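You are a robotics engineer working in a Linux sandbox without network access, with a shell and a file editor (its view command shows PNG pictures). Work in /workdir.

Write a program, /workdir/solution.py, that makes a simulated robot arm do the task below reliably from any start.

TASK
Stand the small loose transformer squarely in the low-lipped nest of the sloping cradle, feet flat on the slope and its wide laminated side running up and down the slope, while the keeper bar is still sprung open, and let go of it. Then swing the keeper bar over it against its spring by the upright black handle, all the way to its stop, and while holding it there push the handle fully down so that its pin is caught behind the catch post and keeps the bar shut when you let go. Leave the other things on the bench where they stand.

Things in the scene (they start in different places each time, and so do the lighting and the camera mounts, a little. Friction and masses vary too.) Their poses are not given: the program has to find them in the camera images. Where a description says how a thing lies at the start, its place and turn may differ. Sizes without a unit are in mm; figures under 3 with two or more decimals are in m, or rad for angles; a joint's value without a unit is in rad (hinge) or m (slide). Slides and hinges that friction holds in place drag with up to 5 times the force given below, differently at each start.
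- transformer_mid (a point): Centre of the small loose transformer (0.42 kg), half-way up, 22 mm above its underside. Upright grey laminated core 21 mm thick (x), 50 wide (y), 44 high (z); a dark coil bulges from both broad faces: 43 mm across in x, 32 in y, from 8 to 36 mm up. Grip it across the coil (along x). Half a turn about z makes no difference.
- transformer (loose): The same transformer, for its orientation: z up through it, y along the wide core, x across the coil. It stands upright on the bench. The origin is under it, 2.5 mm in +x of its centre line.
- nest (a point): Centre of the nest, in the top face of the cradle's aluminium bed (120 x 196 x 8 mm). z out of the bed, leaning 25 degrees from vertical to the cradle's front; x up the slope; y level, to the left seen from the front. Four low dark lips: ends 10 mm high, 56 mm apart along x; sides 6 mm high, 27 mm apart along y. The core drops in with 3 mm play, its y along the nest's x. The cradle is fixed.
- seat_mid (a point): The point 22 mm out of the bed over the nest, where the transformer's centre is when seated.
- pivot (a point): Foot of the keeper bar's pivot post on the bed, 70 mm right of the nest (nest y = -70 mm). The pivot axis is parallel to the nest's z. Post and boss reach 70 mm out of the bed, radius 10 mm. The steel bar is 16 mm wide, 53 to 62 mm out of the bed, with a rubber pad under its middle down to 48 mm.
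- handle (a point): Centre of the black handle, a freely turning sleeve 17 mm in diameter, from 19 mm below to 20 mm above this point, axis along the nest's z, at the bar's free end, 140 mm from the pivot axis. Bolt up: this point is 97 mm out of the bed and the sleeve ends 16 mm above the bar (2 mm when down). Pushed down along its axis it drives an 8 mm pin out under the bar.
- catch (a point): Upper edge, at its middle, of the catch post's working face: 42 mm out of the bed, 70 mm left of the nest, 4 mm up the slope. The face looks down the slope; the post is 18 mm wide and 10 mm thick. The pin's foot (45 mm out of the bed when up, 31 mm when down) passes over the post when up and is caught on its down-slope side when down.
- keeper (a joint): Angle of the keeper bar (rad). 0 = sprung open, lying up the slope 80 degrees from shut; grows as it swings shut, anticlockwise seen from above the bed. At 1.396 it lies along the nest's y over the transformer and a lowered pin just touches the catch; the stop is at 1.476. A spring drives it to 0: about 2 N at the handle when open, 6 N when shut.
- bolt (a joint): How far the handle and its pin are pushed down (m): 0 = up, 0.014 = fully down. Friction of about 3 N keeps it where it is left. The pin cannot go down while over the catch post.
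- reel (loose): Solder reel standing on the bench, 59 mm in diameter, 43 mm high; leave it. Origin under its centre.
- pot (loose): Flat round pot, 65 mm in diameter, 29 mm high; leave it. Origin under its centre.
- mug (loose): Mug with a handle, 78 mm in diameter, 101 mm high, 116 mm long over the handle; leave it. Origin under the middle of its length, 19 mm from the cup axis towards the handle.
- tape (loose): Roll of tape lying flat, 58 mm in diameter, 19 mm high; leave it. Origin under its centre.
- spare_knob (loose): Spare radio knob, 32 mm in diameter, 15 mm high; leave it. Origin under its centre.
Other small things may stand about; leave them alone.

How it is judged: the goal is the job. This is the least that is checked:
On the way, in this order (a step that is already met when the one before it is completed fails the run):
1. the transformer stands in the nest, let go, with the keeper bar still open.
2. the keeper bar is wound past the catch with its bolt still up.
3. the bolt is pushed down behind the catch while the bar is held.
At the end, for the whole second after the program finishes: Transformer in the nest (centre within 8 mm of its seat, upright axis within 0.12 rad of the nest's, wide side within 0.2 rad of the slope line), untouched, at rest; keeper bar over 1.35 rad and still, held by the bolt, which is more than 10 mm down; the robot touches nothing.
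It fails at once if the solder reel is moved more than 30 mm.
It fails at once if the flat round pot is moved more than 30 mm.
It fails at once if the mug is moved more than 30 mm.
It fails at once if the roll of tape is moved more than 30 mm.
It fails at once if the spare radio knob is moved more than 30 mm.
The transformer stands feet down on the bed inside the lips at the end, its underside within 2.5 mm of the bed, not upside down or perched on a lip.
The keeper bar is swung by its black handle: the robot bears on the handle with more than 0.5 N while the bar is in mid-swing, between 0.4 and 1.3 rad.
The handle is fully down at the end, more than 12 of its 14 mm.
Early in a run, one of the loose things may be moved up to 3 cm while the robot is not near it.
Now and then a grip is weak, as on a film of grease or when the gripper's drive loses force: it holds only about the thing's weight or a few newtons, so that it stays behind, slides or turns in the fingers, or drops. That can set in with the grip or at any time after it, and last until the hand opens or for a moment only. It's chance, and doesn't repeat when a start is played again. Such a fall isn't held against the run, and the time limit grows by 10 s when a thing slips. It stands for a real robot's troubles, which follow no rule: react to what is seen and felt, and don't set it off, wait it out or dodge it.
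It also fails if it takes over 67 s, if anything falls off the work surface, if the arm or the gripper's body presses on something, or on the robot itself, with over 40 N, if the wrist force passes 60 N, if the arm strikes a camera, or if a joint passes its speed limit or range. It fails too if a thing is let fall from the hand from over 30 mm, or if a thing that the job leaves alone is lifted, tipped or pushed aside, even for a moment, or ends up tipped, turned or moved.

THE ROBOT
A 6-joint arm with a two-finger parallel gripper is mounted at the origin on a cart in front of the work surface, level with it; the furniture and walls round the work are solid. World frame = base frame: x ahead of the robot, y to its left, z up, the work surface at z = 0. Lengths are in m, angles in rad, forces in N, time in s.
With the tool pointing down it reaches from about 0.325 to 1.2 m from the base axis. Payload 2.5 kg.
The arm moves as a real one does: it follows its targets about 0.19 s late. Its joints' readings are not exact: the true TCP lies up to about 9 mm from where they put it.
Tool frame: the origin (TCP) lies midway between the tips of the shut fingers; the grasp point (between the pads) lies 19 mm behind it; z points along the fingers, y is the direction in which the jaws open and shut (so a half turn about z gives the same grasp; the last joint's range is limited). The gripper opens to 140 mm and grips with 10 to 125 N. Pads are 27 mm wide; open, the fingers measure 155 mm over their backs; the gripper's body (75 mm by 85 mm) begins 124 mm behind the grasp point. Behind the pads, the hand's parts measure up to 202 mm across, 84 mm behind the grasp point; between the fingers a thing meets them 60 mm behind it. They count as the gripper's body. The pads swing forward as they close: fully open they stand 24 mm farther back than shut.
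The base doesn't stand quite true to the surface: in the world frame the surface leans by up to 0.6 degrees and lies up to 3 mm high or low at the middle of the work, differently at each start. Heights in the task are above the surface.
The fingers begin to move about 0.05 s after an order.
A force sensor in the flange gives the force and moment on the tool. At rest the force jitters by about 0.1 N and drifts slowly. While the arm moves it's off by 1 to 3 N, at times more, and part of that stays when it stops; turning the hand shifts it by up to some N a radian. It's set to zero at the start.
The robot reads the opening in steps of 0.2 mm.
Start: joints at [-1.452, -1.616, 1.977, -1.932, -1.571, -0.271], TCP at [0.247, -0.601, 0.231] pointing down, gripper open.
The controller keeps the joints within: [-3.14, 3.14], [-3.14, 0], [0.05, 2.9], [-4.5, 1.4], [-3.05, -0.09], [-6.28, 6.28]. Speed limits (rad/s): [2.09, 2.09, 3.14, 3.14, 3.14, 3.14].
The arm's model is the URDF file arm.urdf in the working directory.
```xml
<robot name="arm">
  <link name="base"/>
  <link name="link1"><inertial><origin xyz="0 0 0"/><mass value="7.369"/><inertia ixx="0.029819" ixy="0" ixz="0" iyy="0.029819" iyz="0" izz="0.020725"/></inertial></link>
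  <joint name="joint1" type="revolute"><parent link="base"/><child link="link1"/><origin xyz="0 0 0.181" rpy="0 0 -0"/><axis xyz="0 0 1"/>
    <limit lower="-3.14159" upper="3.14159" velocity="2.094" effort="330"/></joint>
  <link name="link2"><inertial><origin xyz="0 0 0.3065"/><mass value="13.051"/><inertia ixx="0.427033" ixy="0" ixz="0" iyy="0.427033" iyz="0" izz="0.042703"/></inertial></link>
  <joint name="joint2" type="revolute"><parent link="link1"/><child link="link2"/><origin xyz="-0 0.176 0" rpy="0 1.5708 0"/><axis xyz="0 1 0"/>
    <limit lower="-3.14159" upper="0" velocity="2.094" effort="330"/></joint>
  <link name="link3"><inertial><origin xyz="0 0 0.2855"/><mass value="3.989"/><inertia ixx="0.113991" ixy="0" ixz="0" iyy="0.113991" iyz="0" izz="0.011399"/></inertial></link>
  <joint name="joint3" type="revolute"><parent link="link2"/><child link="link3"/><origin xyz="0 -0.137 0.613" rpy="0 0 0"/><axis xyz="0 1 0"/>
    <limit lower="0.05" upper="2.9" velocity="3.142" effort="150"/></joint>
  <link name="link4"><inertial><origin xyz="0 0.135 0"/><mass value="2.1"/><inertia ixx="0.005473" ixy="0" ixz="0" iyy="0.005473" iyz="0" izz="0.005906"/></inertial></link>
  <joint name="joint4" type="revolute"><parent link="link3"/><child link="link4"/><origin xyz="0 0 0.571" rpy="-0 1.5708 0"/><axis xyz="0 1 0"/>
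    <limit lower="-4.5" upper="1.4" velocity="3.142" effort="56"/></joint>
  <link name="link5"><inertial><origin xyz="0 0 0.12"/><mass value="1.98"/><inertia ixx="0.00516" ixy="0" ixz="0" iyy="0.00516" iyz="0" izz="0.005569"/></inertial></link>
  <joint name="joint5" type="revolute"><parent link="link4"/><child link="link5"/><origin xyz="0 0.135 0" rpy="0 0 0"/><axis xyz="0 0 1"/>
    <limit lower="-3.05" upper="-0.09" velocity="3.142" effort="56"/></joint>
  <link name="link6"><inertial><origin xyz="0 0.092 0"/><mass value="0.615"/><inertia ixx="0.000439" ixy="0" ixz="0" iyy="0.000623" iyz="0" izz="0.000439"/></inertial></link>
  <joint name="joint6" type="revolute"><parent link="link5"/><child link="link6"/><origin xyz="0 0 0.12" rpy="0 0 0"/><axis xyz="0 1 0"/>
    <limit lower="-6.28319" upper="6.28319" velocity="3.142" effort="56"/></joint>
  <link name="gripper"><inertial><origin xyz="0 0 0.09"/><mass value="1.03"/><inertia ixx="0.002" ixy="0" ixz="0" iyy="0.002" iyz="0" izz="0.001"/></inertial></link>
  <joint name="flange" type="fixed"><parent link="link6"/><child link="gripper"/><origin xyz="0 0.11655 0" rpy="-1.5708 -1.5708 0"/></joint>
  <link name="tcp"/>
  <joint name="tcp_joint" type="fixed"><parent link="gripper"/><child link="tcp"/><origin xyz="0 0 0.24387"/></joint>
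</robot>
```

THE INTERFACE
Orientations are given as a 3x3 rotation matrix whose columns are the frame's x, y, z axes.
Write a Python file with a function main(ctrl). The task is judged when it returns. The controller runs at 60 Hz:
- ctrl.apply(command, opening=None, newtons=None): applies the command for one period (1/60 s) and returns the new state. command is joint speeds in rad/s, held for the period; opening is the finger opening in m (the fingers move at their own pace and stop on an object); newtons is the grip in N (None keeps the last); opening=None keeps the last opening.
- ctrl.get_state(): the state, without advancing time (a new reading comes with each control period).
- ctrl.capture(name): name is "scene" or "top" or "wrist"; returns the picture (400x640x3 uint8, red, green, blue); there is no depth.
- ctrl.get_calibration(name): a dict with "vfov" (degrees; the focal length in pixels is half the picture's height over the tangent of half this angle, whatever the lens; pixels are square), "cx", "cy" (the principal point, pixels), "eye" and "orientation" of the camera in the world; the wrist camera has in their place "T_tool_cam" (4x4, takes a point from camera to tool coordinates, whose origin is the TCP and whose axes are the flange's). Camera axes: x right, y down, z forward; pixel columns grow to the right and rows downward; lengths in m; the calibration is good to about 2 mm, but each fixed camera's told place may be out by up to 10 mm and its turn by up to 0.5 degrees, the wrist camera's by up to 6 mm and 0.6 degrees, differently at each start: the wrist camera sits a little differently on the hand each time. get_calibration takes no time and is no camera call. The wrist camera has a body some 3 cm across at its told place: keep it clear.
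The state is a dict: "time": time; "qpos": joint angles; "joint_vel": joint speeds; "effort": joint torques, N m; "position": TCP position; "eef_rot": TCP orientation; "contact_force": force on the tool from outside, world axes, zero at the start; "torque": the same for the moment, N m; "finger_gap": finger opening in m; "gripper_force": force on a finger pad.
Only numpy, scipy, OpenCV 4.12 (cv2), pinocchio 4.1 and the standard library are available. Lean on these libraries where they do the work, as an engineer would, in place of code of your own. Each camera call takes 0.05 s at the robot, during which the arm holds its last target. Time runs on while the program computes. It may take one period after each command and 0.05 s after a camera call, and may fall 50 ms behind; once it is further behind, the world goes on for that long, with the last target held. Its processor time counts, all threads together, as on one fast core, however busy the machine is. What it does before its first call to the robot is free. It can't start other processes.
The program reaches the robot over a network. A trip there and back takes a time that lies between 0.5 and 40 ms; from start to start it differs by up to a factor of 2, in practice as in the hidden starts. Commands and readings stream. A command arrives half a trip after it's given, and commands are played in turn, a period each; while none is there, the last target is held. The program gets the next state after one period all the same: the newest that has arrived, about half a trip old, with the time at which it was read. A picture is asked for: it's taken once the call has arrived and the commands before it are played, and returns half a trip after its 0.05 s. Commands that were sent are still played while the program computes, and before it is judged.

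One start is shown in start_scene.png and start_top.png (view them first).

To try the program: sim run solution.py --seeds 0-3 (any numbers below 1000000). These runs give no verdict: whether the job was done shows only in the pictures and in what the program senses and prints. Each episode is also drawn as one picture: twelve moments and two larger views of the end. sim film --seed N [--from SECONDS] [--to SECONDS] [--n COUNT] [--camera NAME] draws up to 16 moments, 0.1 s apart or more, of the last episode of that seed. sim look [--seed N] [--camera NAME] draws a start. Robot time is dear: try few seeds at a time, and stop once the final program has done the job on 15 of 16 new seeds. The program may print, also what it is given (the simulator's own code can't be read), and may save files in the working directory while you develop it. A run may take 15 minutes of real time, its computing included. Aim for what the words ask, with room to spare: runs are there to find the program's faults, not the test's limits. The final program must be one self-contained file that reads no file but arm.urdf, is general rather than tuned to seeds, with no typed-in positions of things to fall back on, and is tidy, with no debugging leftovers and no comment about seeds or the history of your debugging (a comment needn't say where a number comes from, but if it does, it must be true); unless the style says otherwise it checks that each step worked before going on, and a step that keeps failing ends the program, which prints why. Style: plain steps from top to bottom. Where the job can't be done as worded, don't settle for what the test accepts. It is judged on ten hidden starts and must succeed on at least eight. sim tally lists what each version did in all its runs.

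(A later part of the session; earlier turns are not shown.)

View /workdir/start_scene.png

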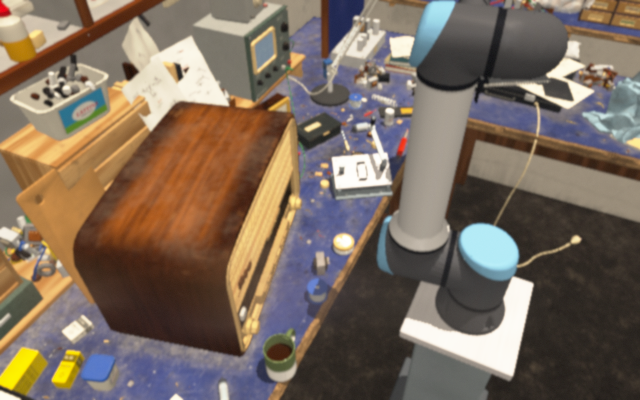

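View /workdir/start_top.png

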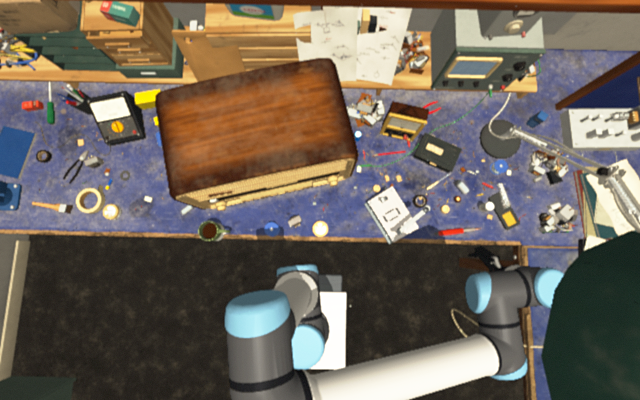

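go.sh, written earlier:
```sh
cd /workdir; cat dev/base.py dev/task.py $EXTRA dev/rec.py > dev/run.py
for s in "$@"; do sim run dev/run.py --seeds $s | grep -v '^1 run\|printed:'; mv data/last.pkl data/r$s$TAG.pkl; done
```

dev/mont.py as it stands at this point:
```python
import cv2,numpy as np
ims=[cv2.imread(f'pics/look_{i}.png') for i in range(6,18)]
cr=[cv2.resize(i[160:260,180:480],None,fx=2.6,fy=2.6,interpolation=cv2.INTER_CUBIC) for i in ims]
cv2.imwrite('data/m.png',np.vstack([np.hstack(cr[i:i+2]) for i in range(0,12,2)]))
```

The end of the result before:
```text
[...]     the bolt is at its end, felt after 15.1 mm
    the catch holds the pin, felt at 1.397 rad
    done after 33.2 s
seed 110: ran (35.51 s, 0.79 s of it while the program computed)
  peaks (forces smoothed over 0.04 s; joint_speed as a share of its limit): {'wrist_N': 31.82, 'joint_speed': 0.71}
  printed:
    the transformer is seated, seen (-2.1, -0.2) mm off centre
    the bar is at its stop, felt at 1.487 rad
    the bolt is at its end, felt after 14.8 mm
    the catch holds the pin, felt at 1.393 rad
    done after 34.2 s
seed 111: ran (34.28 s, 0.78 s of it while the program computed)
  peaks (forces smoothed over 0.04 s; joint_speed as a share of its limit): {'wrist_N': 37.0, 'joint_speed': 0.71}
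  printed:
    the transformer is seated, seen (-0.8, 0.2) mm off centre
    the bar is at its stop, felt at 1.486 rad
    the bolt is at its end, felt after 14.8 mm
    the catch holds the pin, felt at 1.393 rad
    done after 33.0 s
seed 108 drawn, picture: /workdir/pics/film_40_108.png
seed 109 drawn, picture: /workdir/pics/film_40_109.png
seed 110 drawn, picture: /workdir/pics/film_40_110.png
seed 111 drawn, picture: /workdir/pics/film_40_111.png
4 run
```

```bash
cd /workdir && sim run solution.py --seeds 112-115
```

```text
seed 112: ran (35.87 s, 0.82 s of it while the program computed)
  peaks (forces smoothed over 0.04 s; joint_speed as a share of its limit): {'wrist_N': 31.49, 'joint_speed': 0.71}
  printed:
    the transformer is seated, seen (-2.1, -0.6) mm off centre
    the bar is at its stop, felt at 1.488 rad
    the bolt is at its end, felt after 14.7 mm
    the catch holds the pin, felt at 1.393 rad
    done after 34.5 s
seed 113: ran (40.97 s, 0.78 s of it while the program computed)
  peaks (forces smoothed over 0.04 s; joint_speed as a share of its limit): {'wrist_N': 32.96, 'joint_speed': 0.71}
  printed:
    the grip did not hold
    the transformer is seated, seen (-1.7, -0.5) mm off centre
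    the bar is at its stop, felt at 1.484 rad
    the bolt is at its end, felt after 14.8 mm
    the catch holds the pin, felt at 1.392 rad
    done after 39.6 s
seed 114: ran (35.34 s, 0.77 s of it while the program computed)
  peaks (forces smoothed over 0.04 s; joint_speed as a share of its limit): {'wrist_N': 35.85, 'joint_speed': 0.7}
  printed:
    the transformer is seated, seen (-2.1, -0.2) mm off centre
    the bar is at its stop, felt at 1.488 rad
    the bolt is at its end, felt after 14.8 mm
    the catch holds the pin, felt at 1.394 rad
    done after 34.0 s
seed 115: ran (35.54 s, 0.86 s of it while the program computed)
  peaks (forces smoothed over 0.04 s; joint_speed as a share of its limit): {'wrist_N': 36.78, 'joint_speed': 0.71}
  printed:
    the transformer is seated, seen (-1.6, -0.0) mm off centre
    the bar is at its stop, felt at 1.491 rad
    the bolt is at its end, felt after 14.9 mm
    the catch holds the pin, felt at 1.397 rad
    done after 34.2 s
seed 112 drawn, picture: /workdir/pics/film_44_112.png
seed 113 drawn, picture: /workdir/pics/film_44_113.png
seed 114 drawn, picture: /workdir/pics/film_44_114.png
seed 115 drawn, picture: /workdir/pics/film_44_115.png
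4 run
```

```bash
cd /workdir && sim film --seed 113 --from 8 --to 16 --n 16 --camera wrist; cat > dev/ends.py <<'E'
import sys,glob,cv2,numpy as np,subprocess,os
rows=[]
for s in sys.argv[1:]:
    f=max(glob.glob(f'pics/film_*_{s}.png'),key=lambda p:(cv2.imread(p).shape[:2]==(1125,1200),os.path.getmtime(p)))
    im=cv2.imread(f)
    w=im[680:960,160:440].copy();cv2.putText(w,s,(5,20),0,.7,(0,255,255),2)
    a=cv2.resize(im[60:220,100:220],(210,280),interpolation=cv2.INTER_CUBIC);b=cv2.resize(im[510:670,1000:1120],(210,280),interpolation=cv2.INTER_CUBIC)
    rows.append(np.hstack([w,a,b]))
while len(rows)%2: rows.append(rows[0]*0)
cv2.imwrite('data/m.png',np.vstack([np.hstack(rows[i:i+2]) for i in range(0,len(rows),2)]))
E
python dev/ends.py 108 109 110 111 112 113 114 115
```

View /workdir/data/m.png

```text
picture: /workdir/pics/part_5_113.png
```

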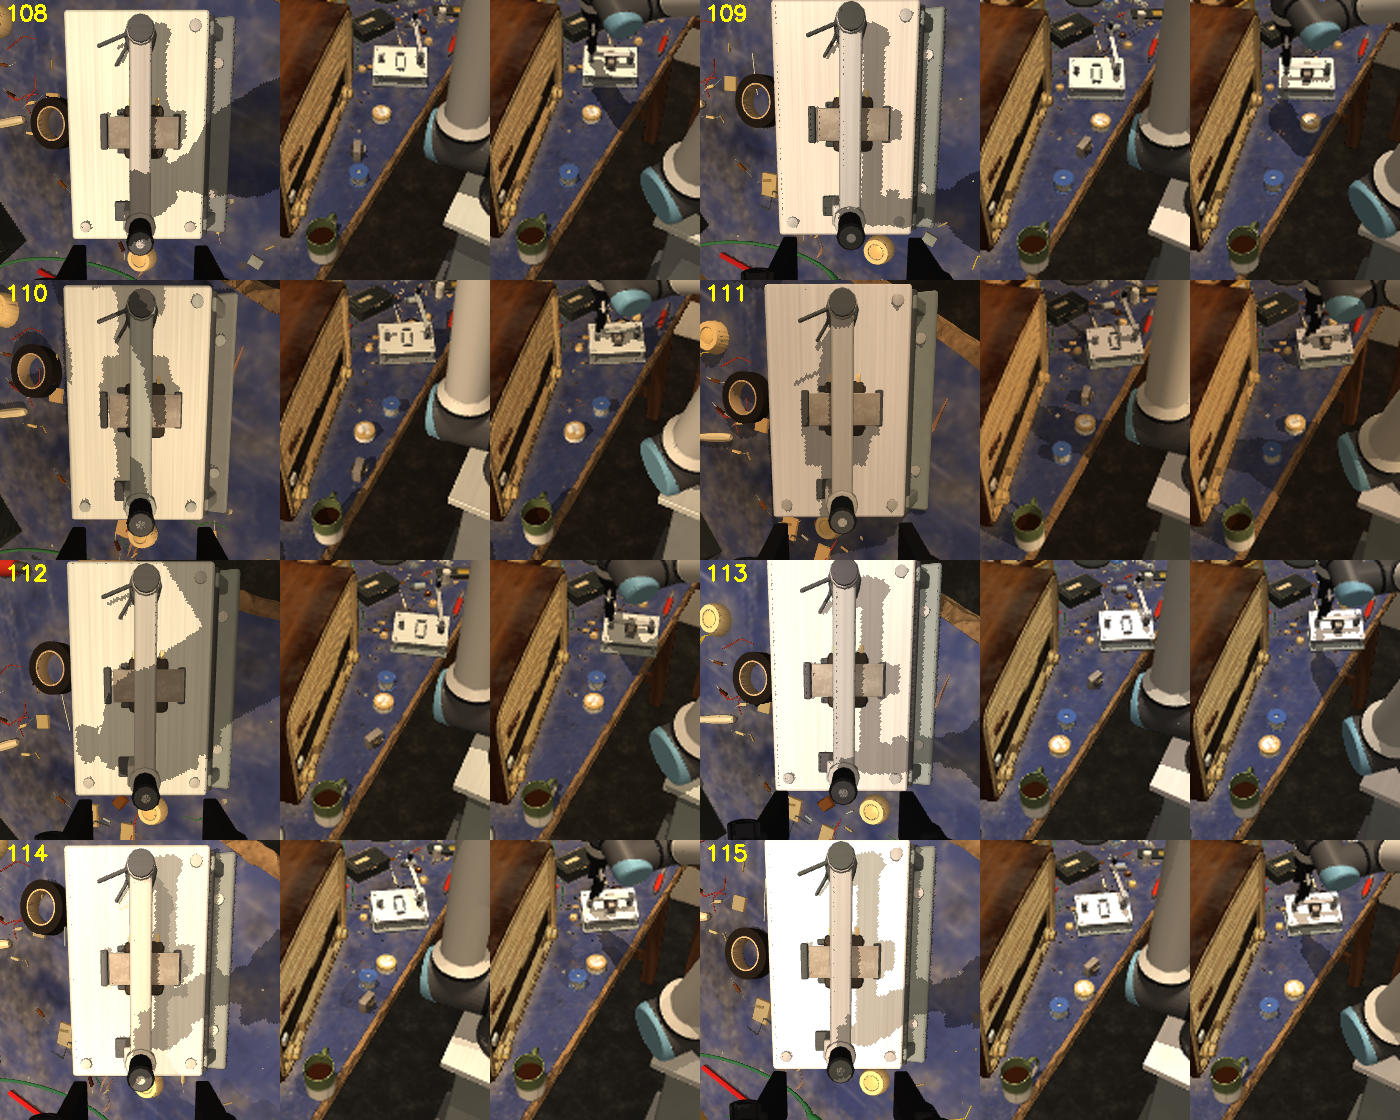

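View /workdir/pics/part_5_113.png

```bash
cd /workdir && sim run solution.py --seeds 116-119
```

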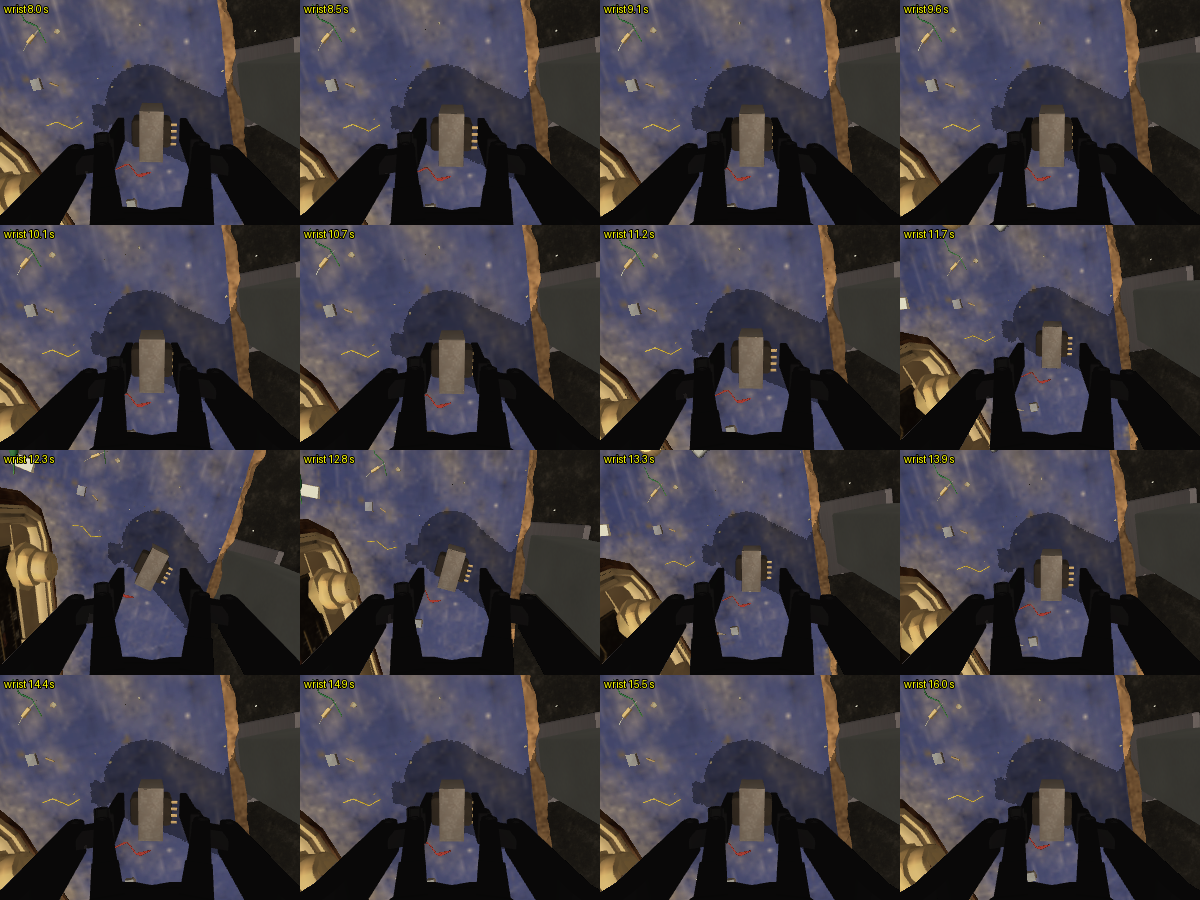

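```text
seed 116: ran (35.03 s, 0.71 s of it while the program computed)
  peaks (forces smoothed over 0.04 s; joint_speed as a share of its limit): {'wrist_N': 41.83, 'joint_speed': 0.71}
  printed:
    the transformer is seated, seen (-1.3, -0.2) mm off centre
    the bar is at its stop, felt at 1.496 rad
    the bolt is at its end, felt after 14.6 mm
    the catch holds the pin, felt at 1.403 rad
    done after 33.7 s
seed 117: ran (34.96 s, 0.64 s of it while the program computed)
  peaks (forces smoothed over 0.04 s; joint_speed as a share of its limit): {'wrist_N': 31.02, 'joint_speed': 0.7}
  printed:
    the transformer is seated, seen (-1.1, -0.7) mm off centre
    the bar is at its stop, felt at 1.488 rad
    the bolt is at its end, felt after 14.8 mm
    the catch holds the pin, felt at 1.395 rad
    done after 33.6 s
seed 118: ran (34.78 s, 0.82 s of it while the program computed)
  peaks (forces smoothed over 0.04 s; joint_speed as a share of its limit): {'wrist_N': 32.62, 'joint_speed': 0.71}
  printed:
    the transformer is seated, seen (-0.5, -0.1) mm off centre
    the bar is at its stop, felt at 1.488 rad
    the bolt is at its end, felt after 15.0 mm
    the catch holds the pin, felt at 1.394 rad
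    done after 33.5 s
seed 119: ran (35.19 s, 0.72 s of it while the program computed)
  peaks (forces smoothed over 0.04 s; joint_speed as a share of its limit): {'wrist_N': 32.98, 'joint_speed': 0.71}
  printed:
    the transformer is seated, seen (-2.4, -0.7) mm off centre
    the bar is at its stop, felt at 1.489 rad
    the bolt is at its end, felt after 15.0 mm
    the catch holds the pin, felt at 1.395 rad
    done after 33.9 s
seed 116 drawn, picture: /workdir/pics/film_48_116.png
seed 117 drawn, picture: /workdir/pics/film_48_117.png
seed 118 drawn, picture: /workdir/pics/film_48_118.png
seed 119 drawn, picture: /workdir/pics/film_48_119.png
4 run
```

```bash
cd /workdir && python dev/ends.py 116 117 118 119 && cp data/m.png data/ends2.png; bash dev/go.sh 116 && python - <<'E'
import pickle,numpy as np
np.set_printoptions(precision=2,suppress=True,linewidth=200)
log,shots,cal,K=pickle.load(open('data/r116.pkl','rb'))
n=K['nest'];F=np.array([np.linalg.norm(s['contact_force']) for _,_,s in log])
i=F.argmax()
for v,k,st in log[i-14:i+14]:
    print('%.2f'%st['time'],(np.linalg.inv(n)@np.r_[st['position'],1])[:3]*1e3, np.array(st['contact_force'])@n[:3,:3], '%.1f'%st['gripper_force'],'%.4f'%abs(v).max())
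E
```

```text
seed 116: ran (35.18 s, 0.88 s of it while the program computed)
  peaks (forces smoothed over 0.04 s; joint_speed as a share of its limit): {'wrist_N': 41.39, 'joint_speed': 0.71}
      fingers [ 4.4  -4.34 -0.41] 0.5833
      nest [ 457.64 -332.91   65.91] [-51.22 -24.6    0.38] 0.9256
      far 5.3 [0.73, 0.45, 0.34, 0.23] [469.04  -8.41  22.7 ] [-77.92   0.02   0.07] 0.9945
      near 6.4 [469.41  -7.83  22.56] [-77.88   0.04   0.11] 0.9577 wall 95
      held 9.0 [-0.94 -0.07 11.24] [-0.13 -0.03 -0.17] 0.96 gap 39.7 g 58
      held 9.7 [-0.67 -0.05 11.53] [-0.18 -0.28 -0.25] 0.99 gap 39.5 g 59
      held 10.6 [-0.83 -0.06  8.  ] [-0.36 -0.39 -0.25] 0.99 gap 39.0 g 65
      held 12.3 [-1.02 -0.06  7.61] [-0.33 -0.22 -0.24] 0.95 gap 39.0 g 65
      nest again [-0.06  0.09  0.04] [ 0.02 -0.   -0.02] 0.96
      held 16.5 [-1.21 -0.04  7.08] [-0.44 -0.06 -0.29] 0.97 gap 39.0 g 66
      at touch [-1.06  0.05  0.47] [-0.1   0.23 -0.05]
      on cradle [ 0.29 -0.38  4.01] [-0.96 -2.25 -0.56] 0.8773
    the transformer is seated, seen (0.3, -0.4) mm off centre
      keeper look 0.0 [-0.96  1.89  1.87] [-0.04  0.09  0.1 ] 0.81 bar 0.76
      taken [-0.93  7.66  5.04]
      swung -0.3375 -0.2416 [-9.83 -9.39 -6.16] 26.125
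    the bar is at its stop, felt at 1.495 rad
    the bolt is at its end, felt after 14.6 mm
      pressed ((1.4903), (-0.0150)) -0.4467
    the catch holds the pin, felt at 1.402 rad
      keeper look 1.396 [-2.32 -2.47 -0.08] [-0.01  0.   -0.07] 0.67 bar 0.54
    done after 33.8 s
seed 116 drawn, picture: /workdir/pics/film_49_116.png
16.03 [ 0.17  0.2  16.05] [-2.61  1.13 -3.41] 65.2 0.0146
16.05 [ 0.15  0.22 15.97] [-2.44  1.12 -3.34] 65.2 0.0146
16.07 [ 0.17  0.21 15.89] [-2.62  0.87 -3.69] 65.2 0.0146
16.08 [ 0.16  0.22 15.83] [-2.33  1.4  -3.36] 65.2 0.0146
16.10 [ 0.13  0.23 15.74] [-2.51  1.1  -3.62] 65.2 0.0146
16.12 [ 0.16  0.21 15.67] [-2.5   1.13 -3.46] 65.2 0.0146
16.13 [ 0.12  0.23 15.58] [-2.34  1.13 -3.16] 65.2 0.0146
16.15 [ 0.15  0.21 15.53] [-3.07  1.12 -2.07] 65.2 0.0146
16.17 [ 0.17  0.22 15.46] [-6.35  0.76  9.11] 66.3 0.0146
16.18 [ 0.2   0.2  15.41] [-9.83  0.37 17.81] 67.1 0.0752
16.20 [ 0.2   0.21 15.37] [-12.6    0.68  25.02] 67.7 0.0752
16.22 [ 0.2   0.2  15.35] [-14.6    0.24  31.34] 68.2 0.0752
16.23 [ 0.22  0.2  15.32] [-16.68  -0.21  36.92] 68.7 0.0000
16.25 [ 0.23  0.22 15.3 ] [-18.41  -0.36  41.92] 69.2 0.0000
16.27 [ 0.25  0.19 15.3 ] [-19.23  -0.41  44.5 ] 69.4 0.0000
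16.28 [ 0.27  0.23 15.32] [-18.72  -0.42  43.65] 69.5 0.0000
16.30 [ 0.22  0.22 15.32] [-16.97  -0.72  39.25] 69.2 0.0000
16.32 [ 0.13  0.23 15.31] [-14.73  -0.58  34.17] 68.8 0.0000
16.33 [ 0.17  0.23 15.35] [-12.91  -0.29  29.25] 68.3 0.0000
16.35 [ 0.13  0.22 15.35] [-11.17   0.15  25.78] 67.9 0.0000
16.37 [ 0.14  0.24 15.39] [-9.49 -0.13 21.53] 67.6 0.0000
16.38 [ 0.13  0.23 15.4 ] [-8.41  0.22 18.41] 67.3 0.0000
16.48 [ 0.05  0.22 15.43] [-4.06  0.57  9.02] 66.4 0.0000
16.50 [ 0.06  0.2  15.43] [-3.51  0.4   8.44] 66.4 0.0000
16.52 [ 0.04  0.18 15.42] [-3.46  0.78  7.36] 66.3 0.0000
16.53 [ 0.03  0.22 15.43] [-3.18  0.84  7.35] 66.3 0.0000
16.55 [ 0.07  0.21 15.44] [-3.04  0.74  6.52] 66.2 0.0000
16.57 [ 0.03  0.18 15.42] [-2.64  0.73  6.51] 66.2 0.0000
```

```bash
cd /workdir && python - <<'E'
import pickle,numpy as np
np.set_printoptions(precision=2,suppress=True,linewidth=200)
log,shots,cal,K=pickle.load(open('data/r116.pkl','rb'))
for v,k,st in log[::2]:
  if 9.0<st['time']<10.7: print('%.2f'%st['time'],np.array(st['position'])*1e3, np.array(st['contact_force']), '%.1f'%st['gripper_force'],'%.1f'%(st['finger_gap']*1e3))
E
```

View /workdir/data/ends2.png

```text
9.05 [469.57  -7.85   9.89] [-8.81  2.68 19.79] 57.7 39.7
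9.08 [469.57  -7.87   9.89] [-8.86  3.02 19.74] 57.7 39.7
9.12 [469.57  -7.86   9.89] [-8.72  2.84 19.43] 57.7 39.7
9.15 [469.52  -7.83   9.97] [-3.9   1.28  8.63] 58.4 39.7
9.18 [469.37  -7.79  10.31] [ 0.39 -1.46 -7.05] 59.4 39.5
9.22 [468.98  -7.62  11.14] [ 0.09 -0.84 -7.76] 59.4 39.5
9.25 [468.71  -7.54  12.82] [-0.4  -0.71 -7.44] 59.4 39.5
9.28 [468.7   -7.56  15.21] [-0.   -1.2  -6.96] 59.3 39.5
9.32 [468.79  -7.59  17.83] [ 0.31 -0.93 -4.46] 59.4 39.5
9.35 [468.95  -7.64  20.24] [ 0.98 -1.04 -4.66] 59.4 39.5
9.38 [469.14  -7.71  22.05] [ 0.12 -1.48 -4.05] 59.4 39.5
9.42 [469.26  -7.74  23.16] [ 0.78 -1.34 -4.02] 59.4 39.5
9.45 [469.26  -7.77  23.73] [ 0.65 -1.06 -4.74] 59.4 39.5
9.48 [469.2   -7.73  24.  ] [ 0.2  -0.69 -5.26] 59.4 39.5
9.52 [469.13  -7.71  24.12] [ 0.03 -1.26 -5.4 ] 59.4 39.5
9.55 [469.06  -7.68  24.16] [ 0.26 -1.08 -5.39] 59.4 39.5
9.67 [468.99  -7.65  24.21] [ 0.35 -0.6  -5.5 ] 59.4 39.5
9.70 [468.98  -7.66  24.21] [ 0.26 -0.6  -5.66] 59.4 39.5
9.73 [468.99  -7.66  24.23] [ 0.11 -0.65 -5.37] 59.4 39.5
9.77 [468.97  -7.66  24.22] [ 0.22 -0.92 -5.51] 59.4 39.5
9.80 [468.89  -7.62  24.35] [ 0.31 -0.64 -6.15] 59.4 39.5
9.83 [468.85  -7.6   24.85] [ 0.06 -0.4  -6.22] 59.4 39.5
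9.87 [468.77  -7.58  25.96] [ 1.02 -1.12 -6.5 ] 59.4 39.5
9.90 [468.66  -7.56  27.87] [ 1.47  0.71 -7.33] 59.4 39.5
9.93 [468.59  -7.51  30.71] [ 0.18  0.09 -6.83] 59.4 39.5
9.97 [468.54  -7.5   34.46] [-0.05 -0.12 -6.36] 59.4 39.5
10.00 [468.57  -7.53  39.08] [ 1.   -0.29 -7.28] 59.4 39.5
10.03 [468.64  -7.53  44.37] [-0.72 -1.19 -5.48] 59.4 39.5
10.07 [468.81  -7.61  50.17] [-0.01 -0.92 -6.3 ] 65.4 39.0
10.10 [468.88  -7.62  56.05] [ 0.83 -0.52 -3.38] 65.0 39.0
10.13 [469.01  -7.67  61.86] [ 1.21 -0.36 -3.54] 65.0 39.0
10.17 [469.18  -7.73  67.36] [ 0.93 -0.32 -3.91] 65.0 39.0
10.20 [469.28  -7.76  72.19] [ 0.98  0.07 -4.  ] 65.1 39.0
10.23 [469.38  -7.8   76.24] [ 0.3   0.09 -3.08] 65.1 39.0
10.27 [469.46  -7.82  79.36] [ 0.21 -0.15 -3.98] 65.1 39.0
10.30 [469.51  -7.86  81.56] [ 0.79 -0.64 -4.16] 65.1 39.0
10.33 [469.46  -7.84  82.84] [ 1.36 -1.13 -4.6 ] 65.1 39.0
10.37 [469.38  -7.81  83.52] [ 0.04 -0.14 -5.28] 65.1 39.0
10.40 [469.25  -7.75  83.83] [ 0.45 -0.93 -5.83] 65.1 39.0
10.43 [469.14  -7.7   83.95] [ 0.37 -0.84 -5.93] 65.1 39.0
10.47 [469.09  -7.7   84.06] [ 0.07 -1.26 -5.79] 65.1 39.0
10.50 [469.09  -7.71  84.12] [-0.1  -1.11 -5.46] 65.1 39.0
10.62 [468.96  -7.65  84.12] [-0.06 -0.76 -5.79] 65.1 39.0
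10.65 [469.    -7.66  84.15] [ 0.39 -0.63 -5.84] 65.1 39.0
10.68 [468.99  -7.66  84.17] [-0.18 -1.08 -6.16] 65.1 39.0
```

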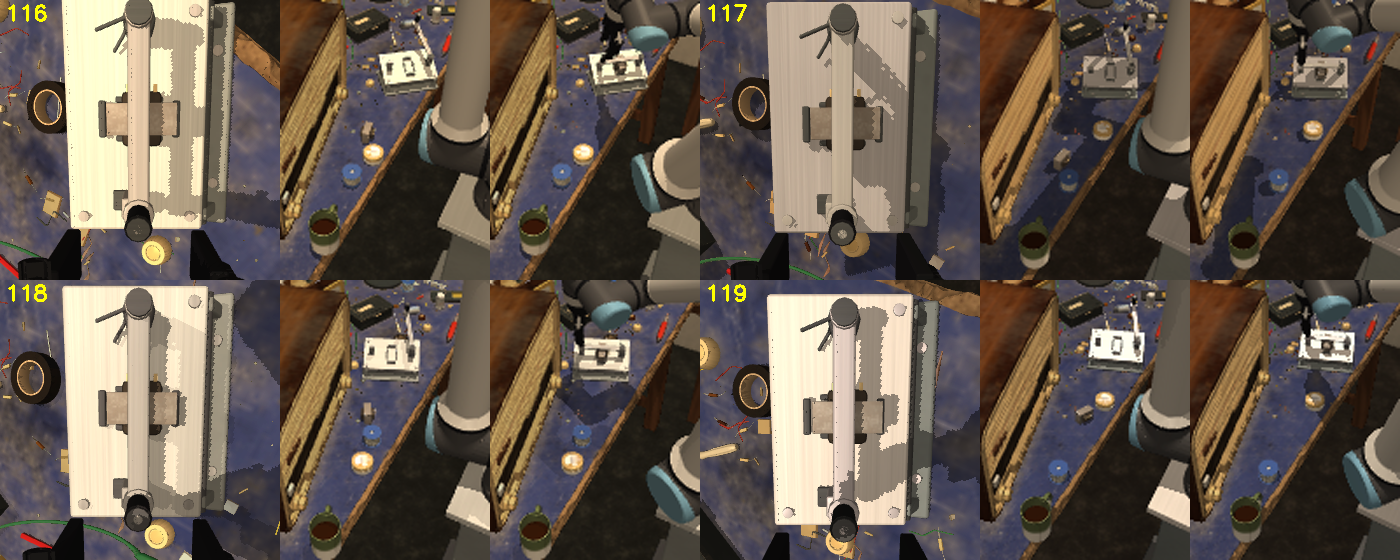

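```bash
cd /workdir && sim run solution.py --seeds 120-123 && python dev/ends.py 120 121 122 123
```

View /workdir/data/m.png

```text
seed 120: ran (40.51 s, 0.8 s of it while the program computed)
  peaks (forces smoothed over 0.04 s; joint_speed as a share of its limit): {'wrist_N': 32.97, 'joint_speed': 0.71}
  printed:
    the transformer did not go down between the lips
    the transformer is seated, seen (-1.3, 0.1) mm off centre
    the bar is at its stop, felt at 1.492 rad
    the bolt is at its end, felt after 14.8 mm
    the catch holds the pin, felt at 1.398 rad
    done after 39.2 s
seed 121: ran (34.48 s, 0.78 s of it while the program computed)
  peaks (forces smoothed over 0.04 s; joint_speed as a share of its limit): {'wrist_N': 32.45, 'joint_speed': 0.71}
  printed:
    the transformer is seated, seen (-2.2, -0.2) mm off centre
    the bar is at its stop, felt at 1.486 rad
    the bolt is at its end, felt after 14.9 mm
    the catch holds the pin, felt at 1.393 rad
    done after 33.1 s
seed 122: ran (41.78 s, 0.74 s of it while the program computed)
  peaks (forces smoothed over 0.04 s; joint_speed as a share of its limit): {'wrist_N': 32.99, 'joint_speed': 0.7}
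  printed:
    the grip did not hold
    the transformer is seated, seen (-0.8, -0.3) mm off centre
    the bar is at its stop, felt at 1.490 rad
    the bolt is at its end, felt after 15.0 mm
    the catch holds the pin, felt at 1.396 rad
    done after 40.4 s
seed 123: ran (34.89 s, 0.73 s of it while the program computed)
  peaks (forces smoothed over 0.04 s; joint_speed as a share of its limit): {'wrist_N': 32.45, 'joint_speed': 0.71}
  printed:
    the transformer is seated, seen (-1.5, -0.1) mm off centre
    the bar is at its stop, felt at 1.484 rad
    the bolt is at its end, felt after 14.8 mm
    the catch holds the pin, felt at 1.391 rad
    done after 33.6 s
seed 120 drawn, picture: /workdir/pics/film_53_120.png
seed 121 drawn, picture: /workdir/pics/film_53_121.png
seed 122 drawn, picture: /workdir/pics/film_53_122.png
seed 123 drawn, picture: /workdir/pics/film_53_123.png
4 run
```

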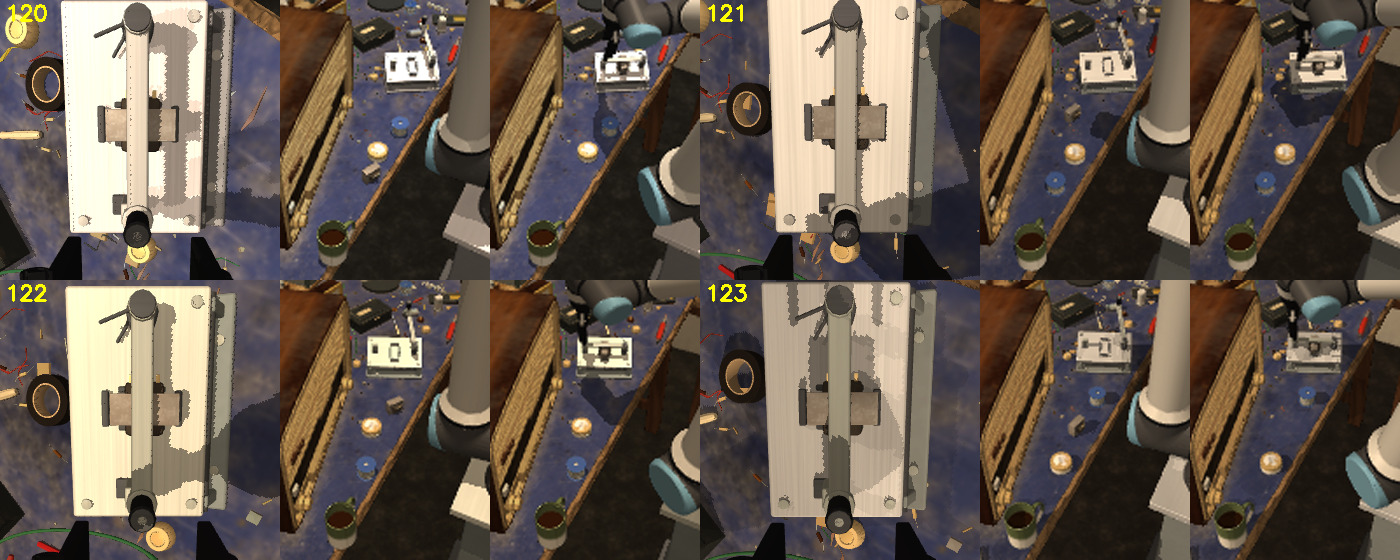

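```bash
cd /workdir && a=$(sim film --seed 120 --from 12 --to 23 --n 16 --camera wrist | sed 's/picture: //'); b=$(sim film --seed 122 --from 8 --to 15 --n 16 --camera wrist | sed 's/picture: //'); cp $a data/a.png; cp $b data/b.png; sim tally | tail -30; cat dev/base.py dev/task.py | grep -v '#DBG' | cmp - solution.py && grep -nE 'DBG|KEEP|show\(|seed|open\(.*[rw]b' solution.py
```

View /workdir/data/a.png

View /workdir/data/b.png

```text
versions 1-8: 17 runs
version 9, dev/run.py: 1 runs, on seeds 24; peak wrist force 2 N, highest fall 0 mm, largest shift of a thing to be left alone 0 mm
version 10, dev/run.py: 1 runs, on seeds 19; peak wrist force 30 N, highest fall 0 mm, largest shift of a thing to be left alone 0 mm
version 11, dev/run.py: 1 runs, on seeds 24; peak wrist force 29 N, highest fall 0 mm, largest shift of a thing to be left alone 0 mm
version 12, dev/run.py: 1 runs, on seeds 8; peak wrist force 33 N, highest fall 0 mm, largest shift of a thing to be left alone 0 mm
version 13, dev/run.py: 3 runs, on seeds 14,23,30; peak wrist force 38 N, highest fall 0 mm, largest shift of a thing to be left alone 0 mm
version 14, solution.py: 4 runs, on seeds 100-103; peak wrist force 33 N, highest fall 0 mm, largest shift of a thing to be left alone 0 mm
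version 15, dev/run.py: 1 runs, on seeds 102; peak wrist force 33 N, highest fall 0 mm, largest shift of a thing to be left alone 0 mm
version 16, solution.py: 4 runs, on seeds 104-107; peak wrist force 33 N, highest fall 0 mm, largest shift of a thing to be left alone 0 mm
version 17, dev/run.py: 1 runs, on seeds 106; peak wrist force 2 N, highest fall 0 mm, largest shift of a thing to be left alone 0 mm
version 18, dev/run.py: 2 runs, on seeds 106,510; peak wrist force 33 N, highest fall 0 mm, largest shift of a thing to be left alone 0 mm
version 19, solution.py as it stands: 16 runs, on seeds 108-123; peak wrist force 42 N, highest fall 0 mm, largest shift of a thing to be left alone 0 mm
version 20, dev/run.py: 1 runs, on seeds 116; peak wrist force 41 N, highest fall 0 mm, largest shift of a thing to be left alone 0 mm
```

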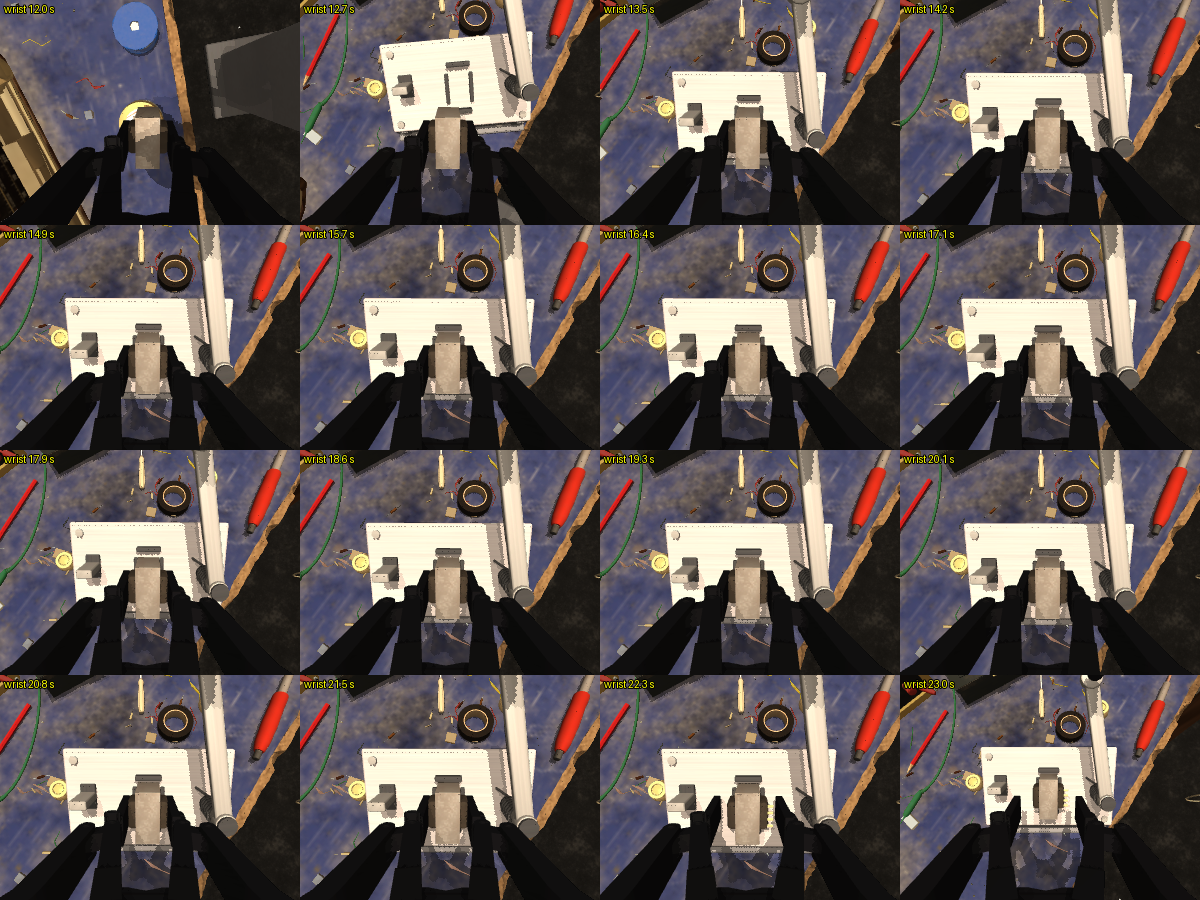

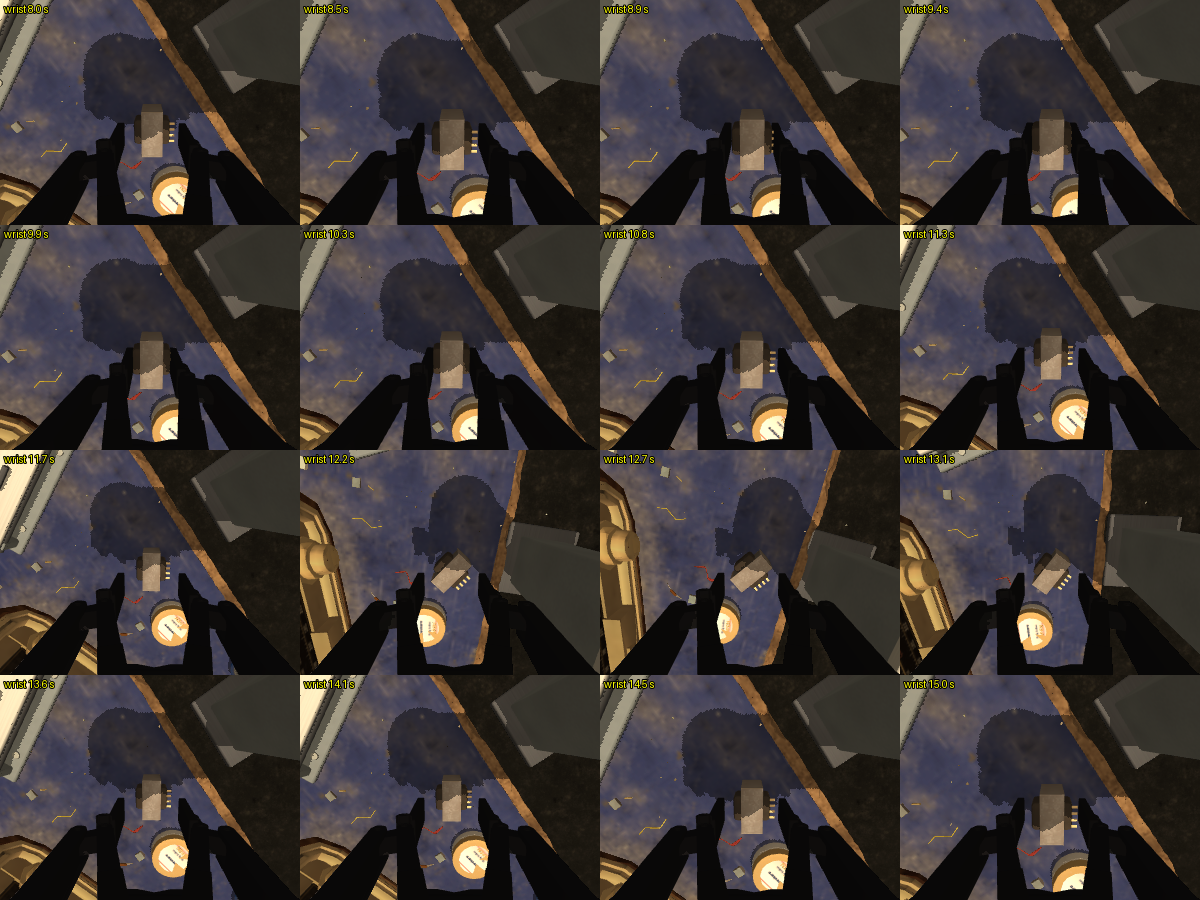

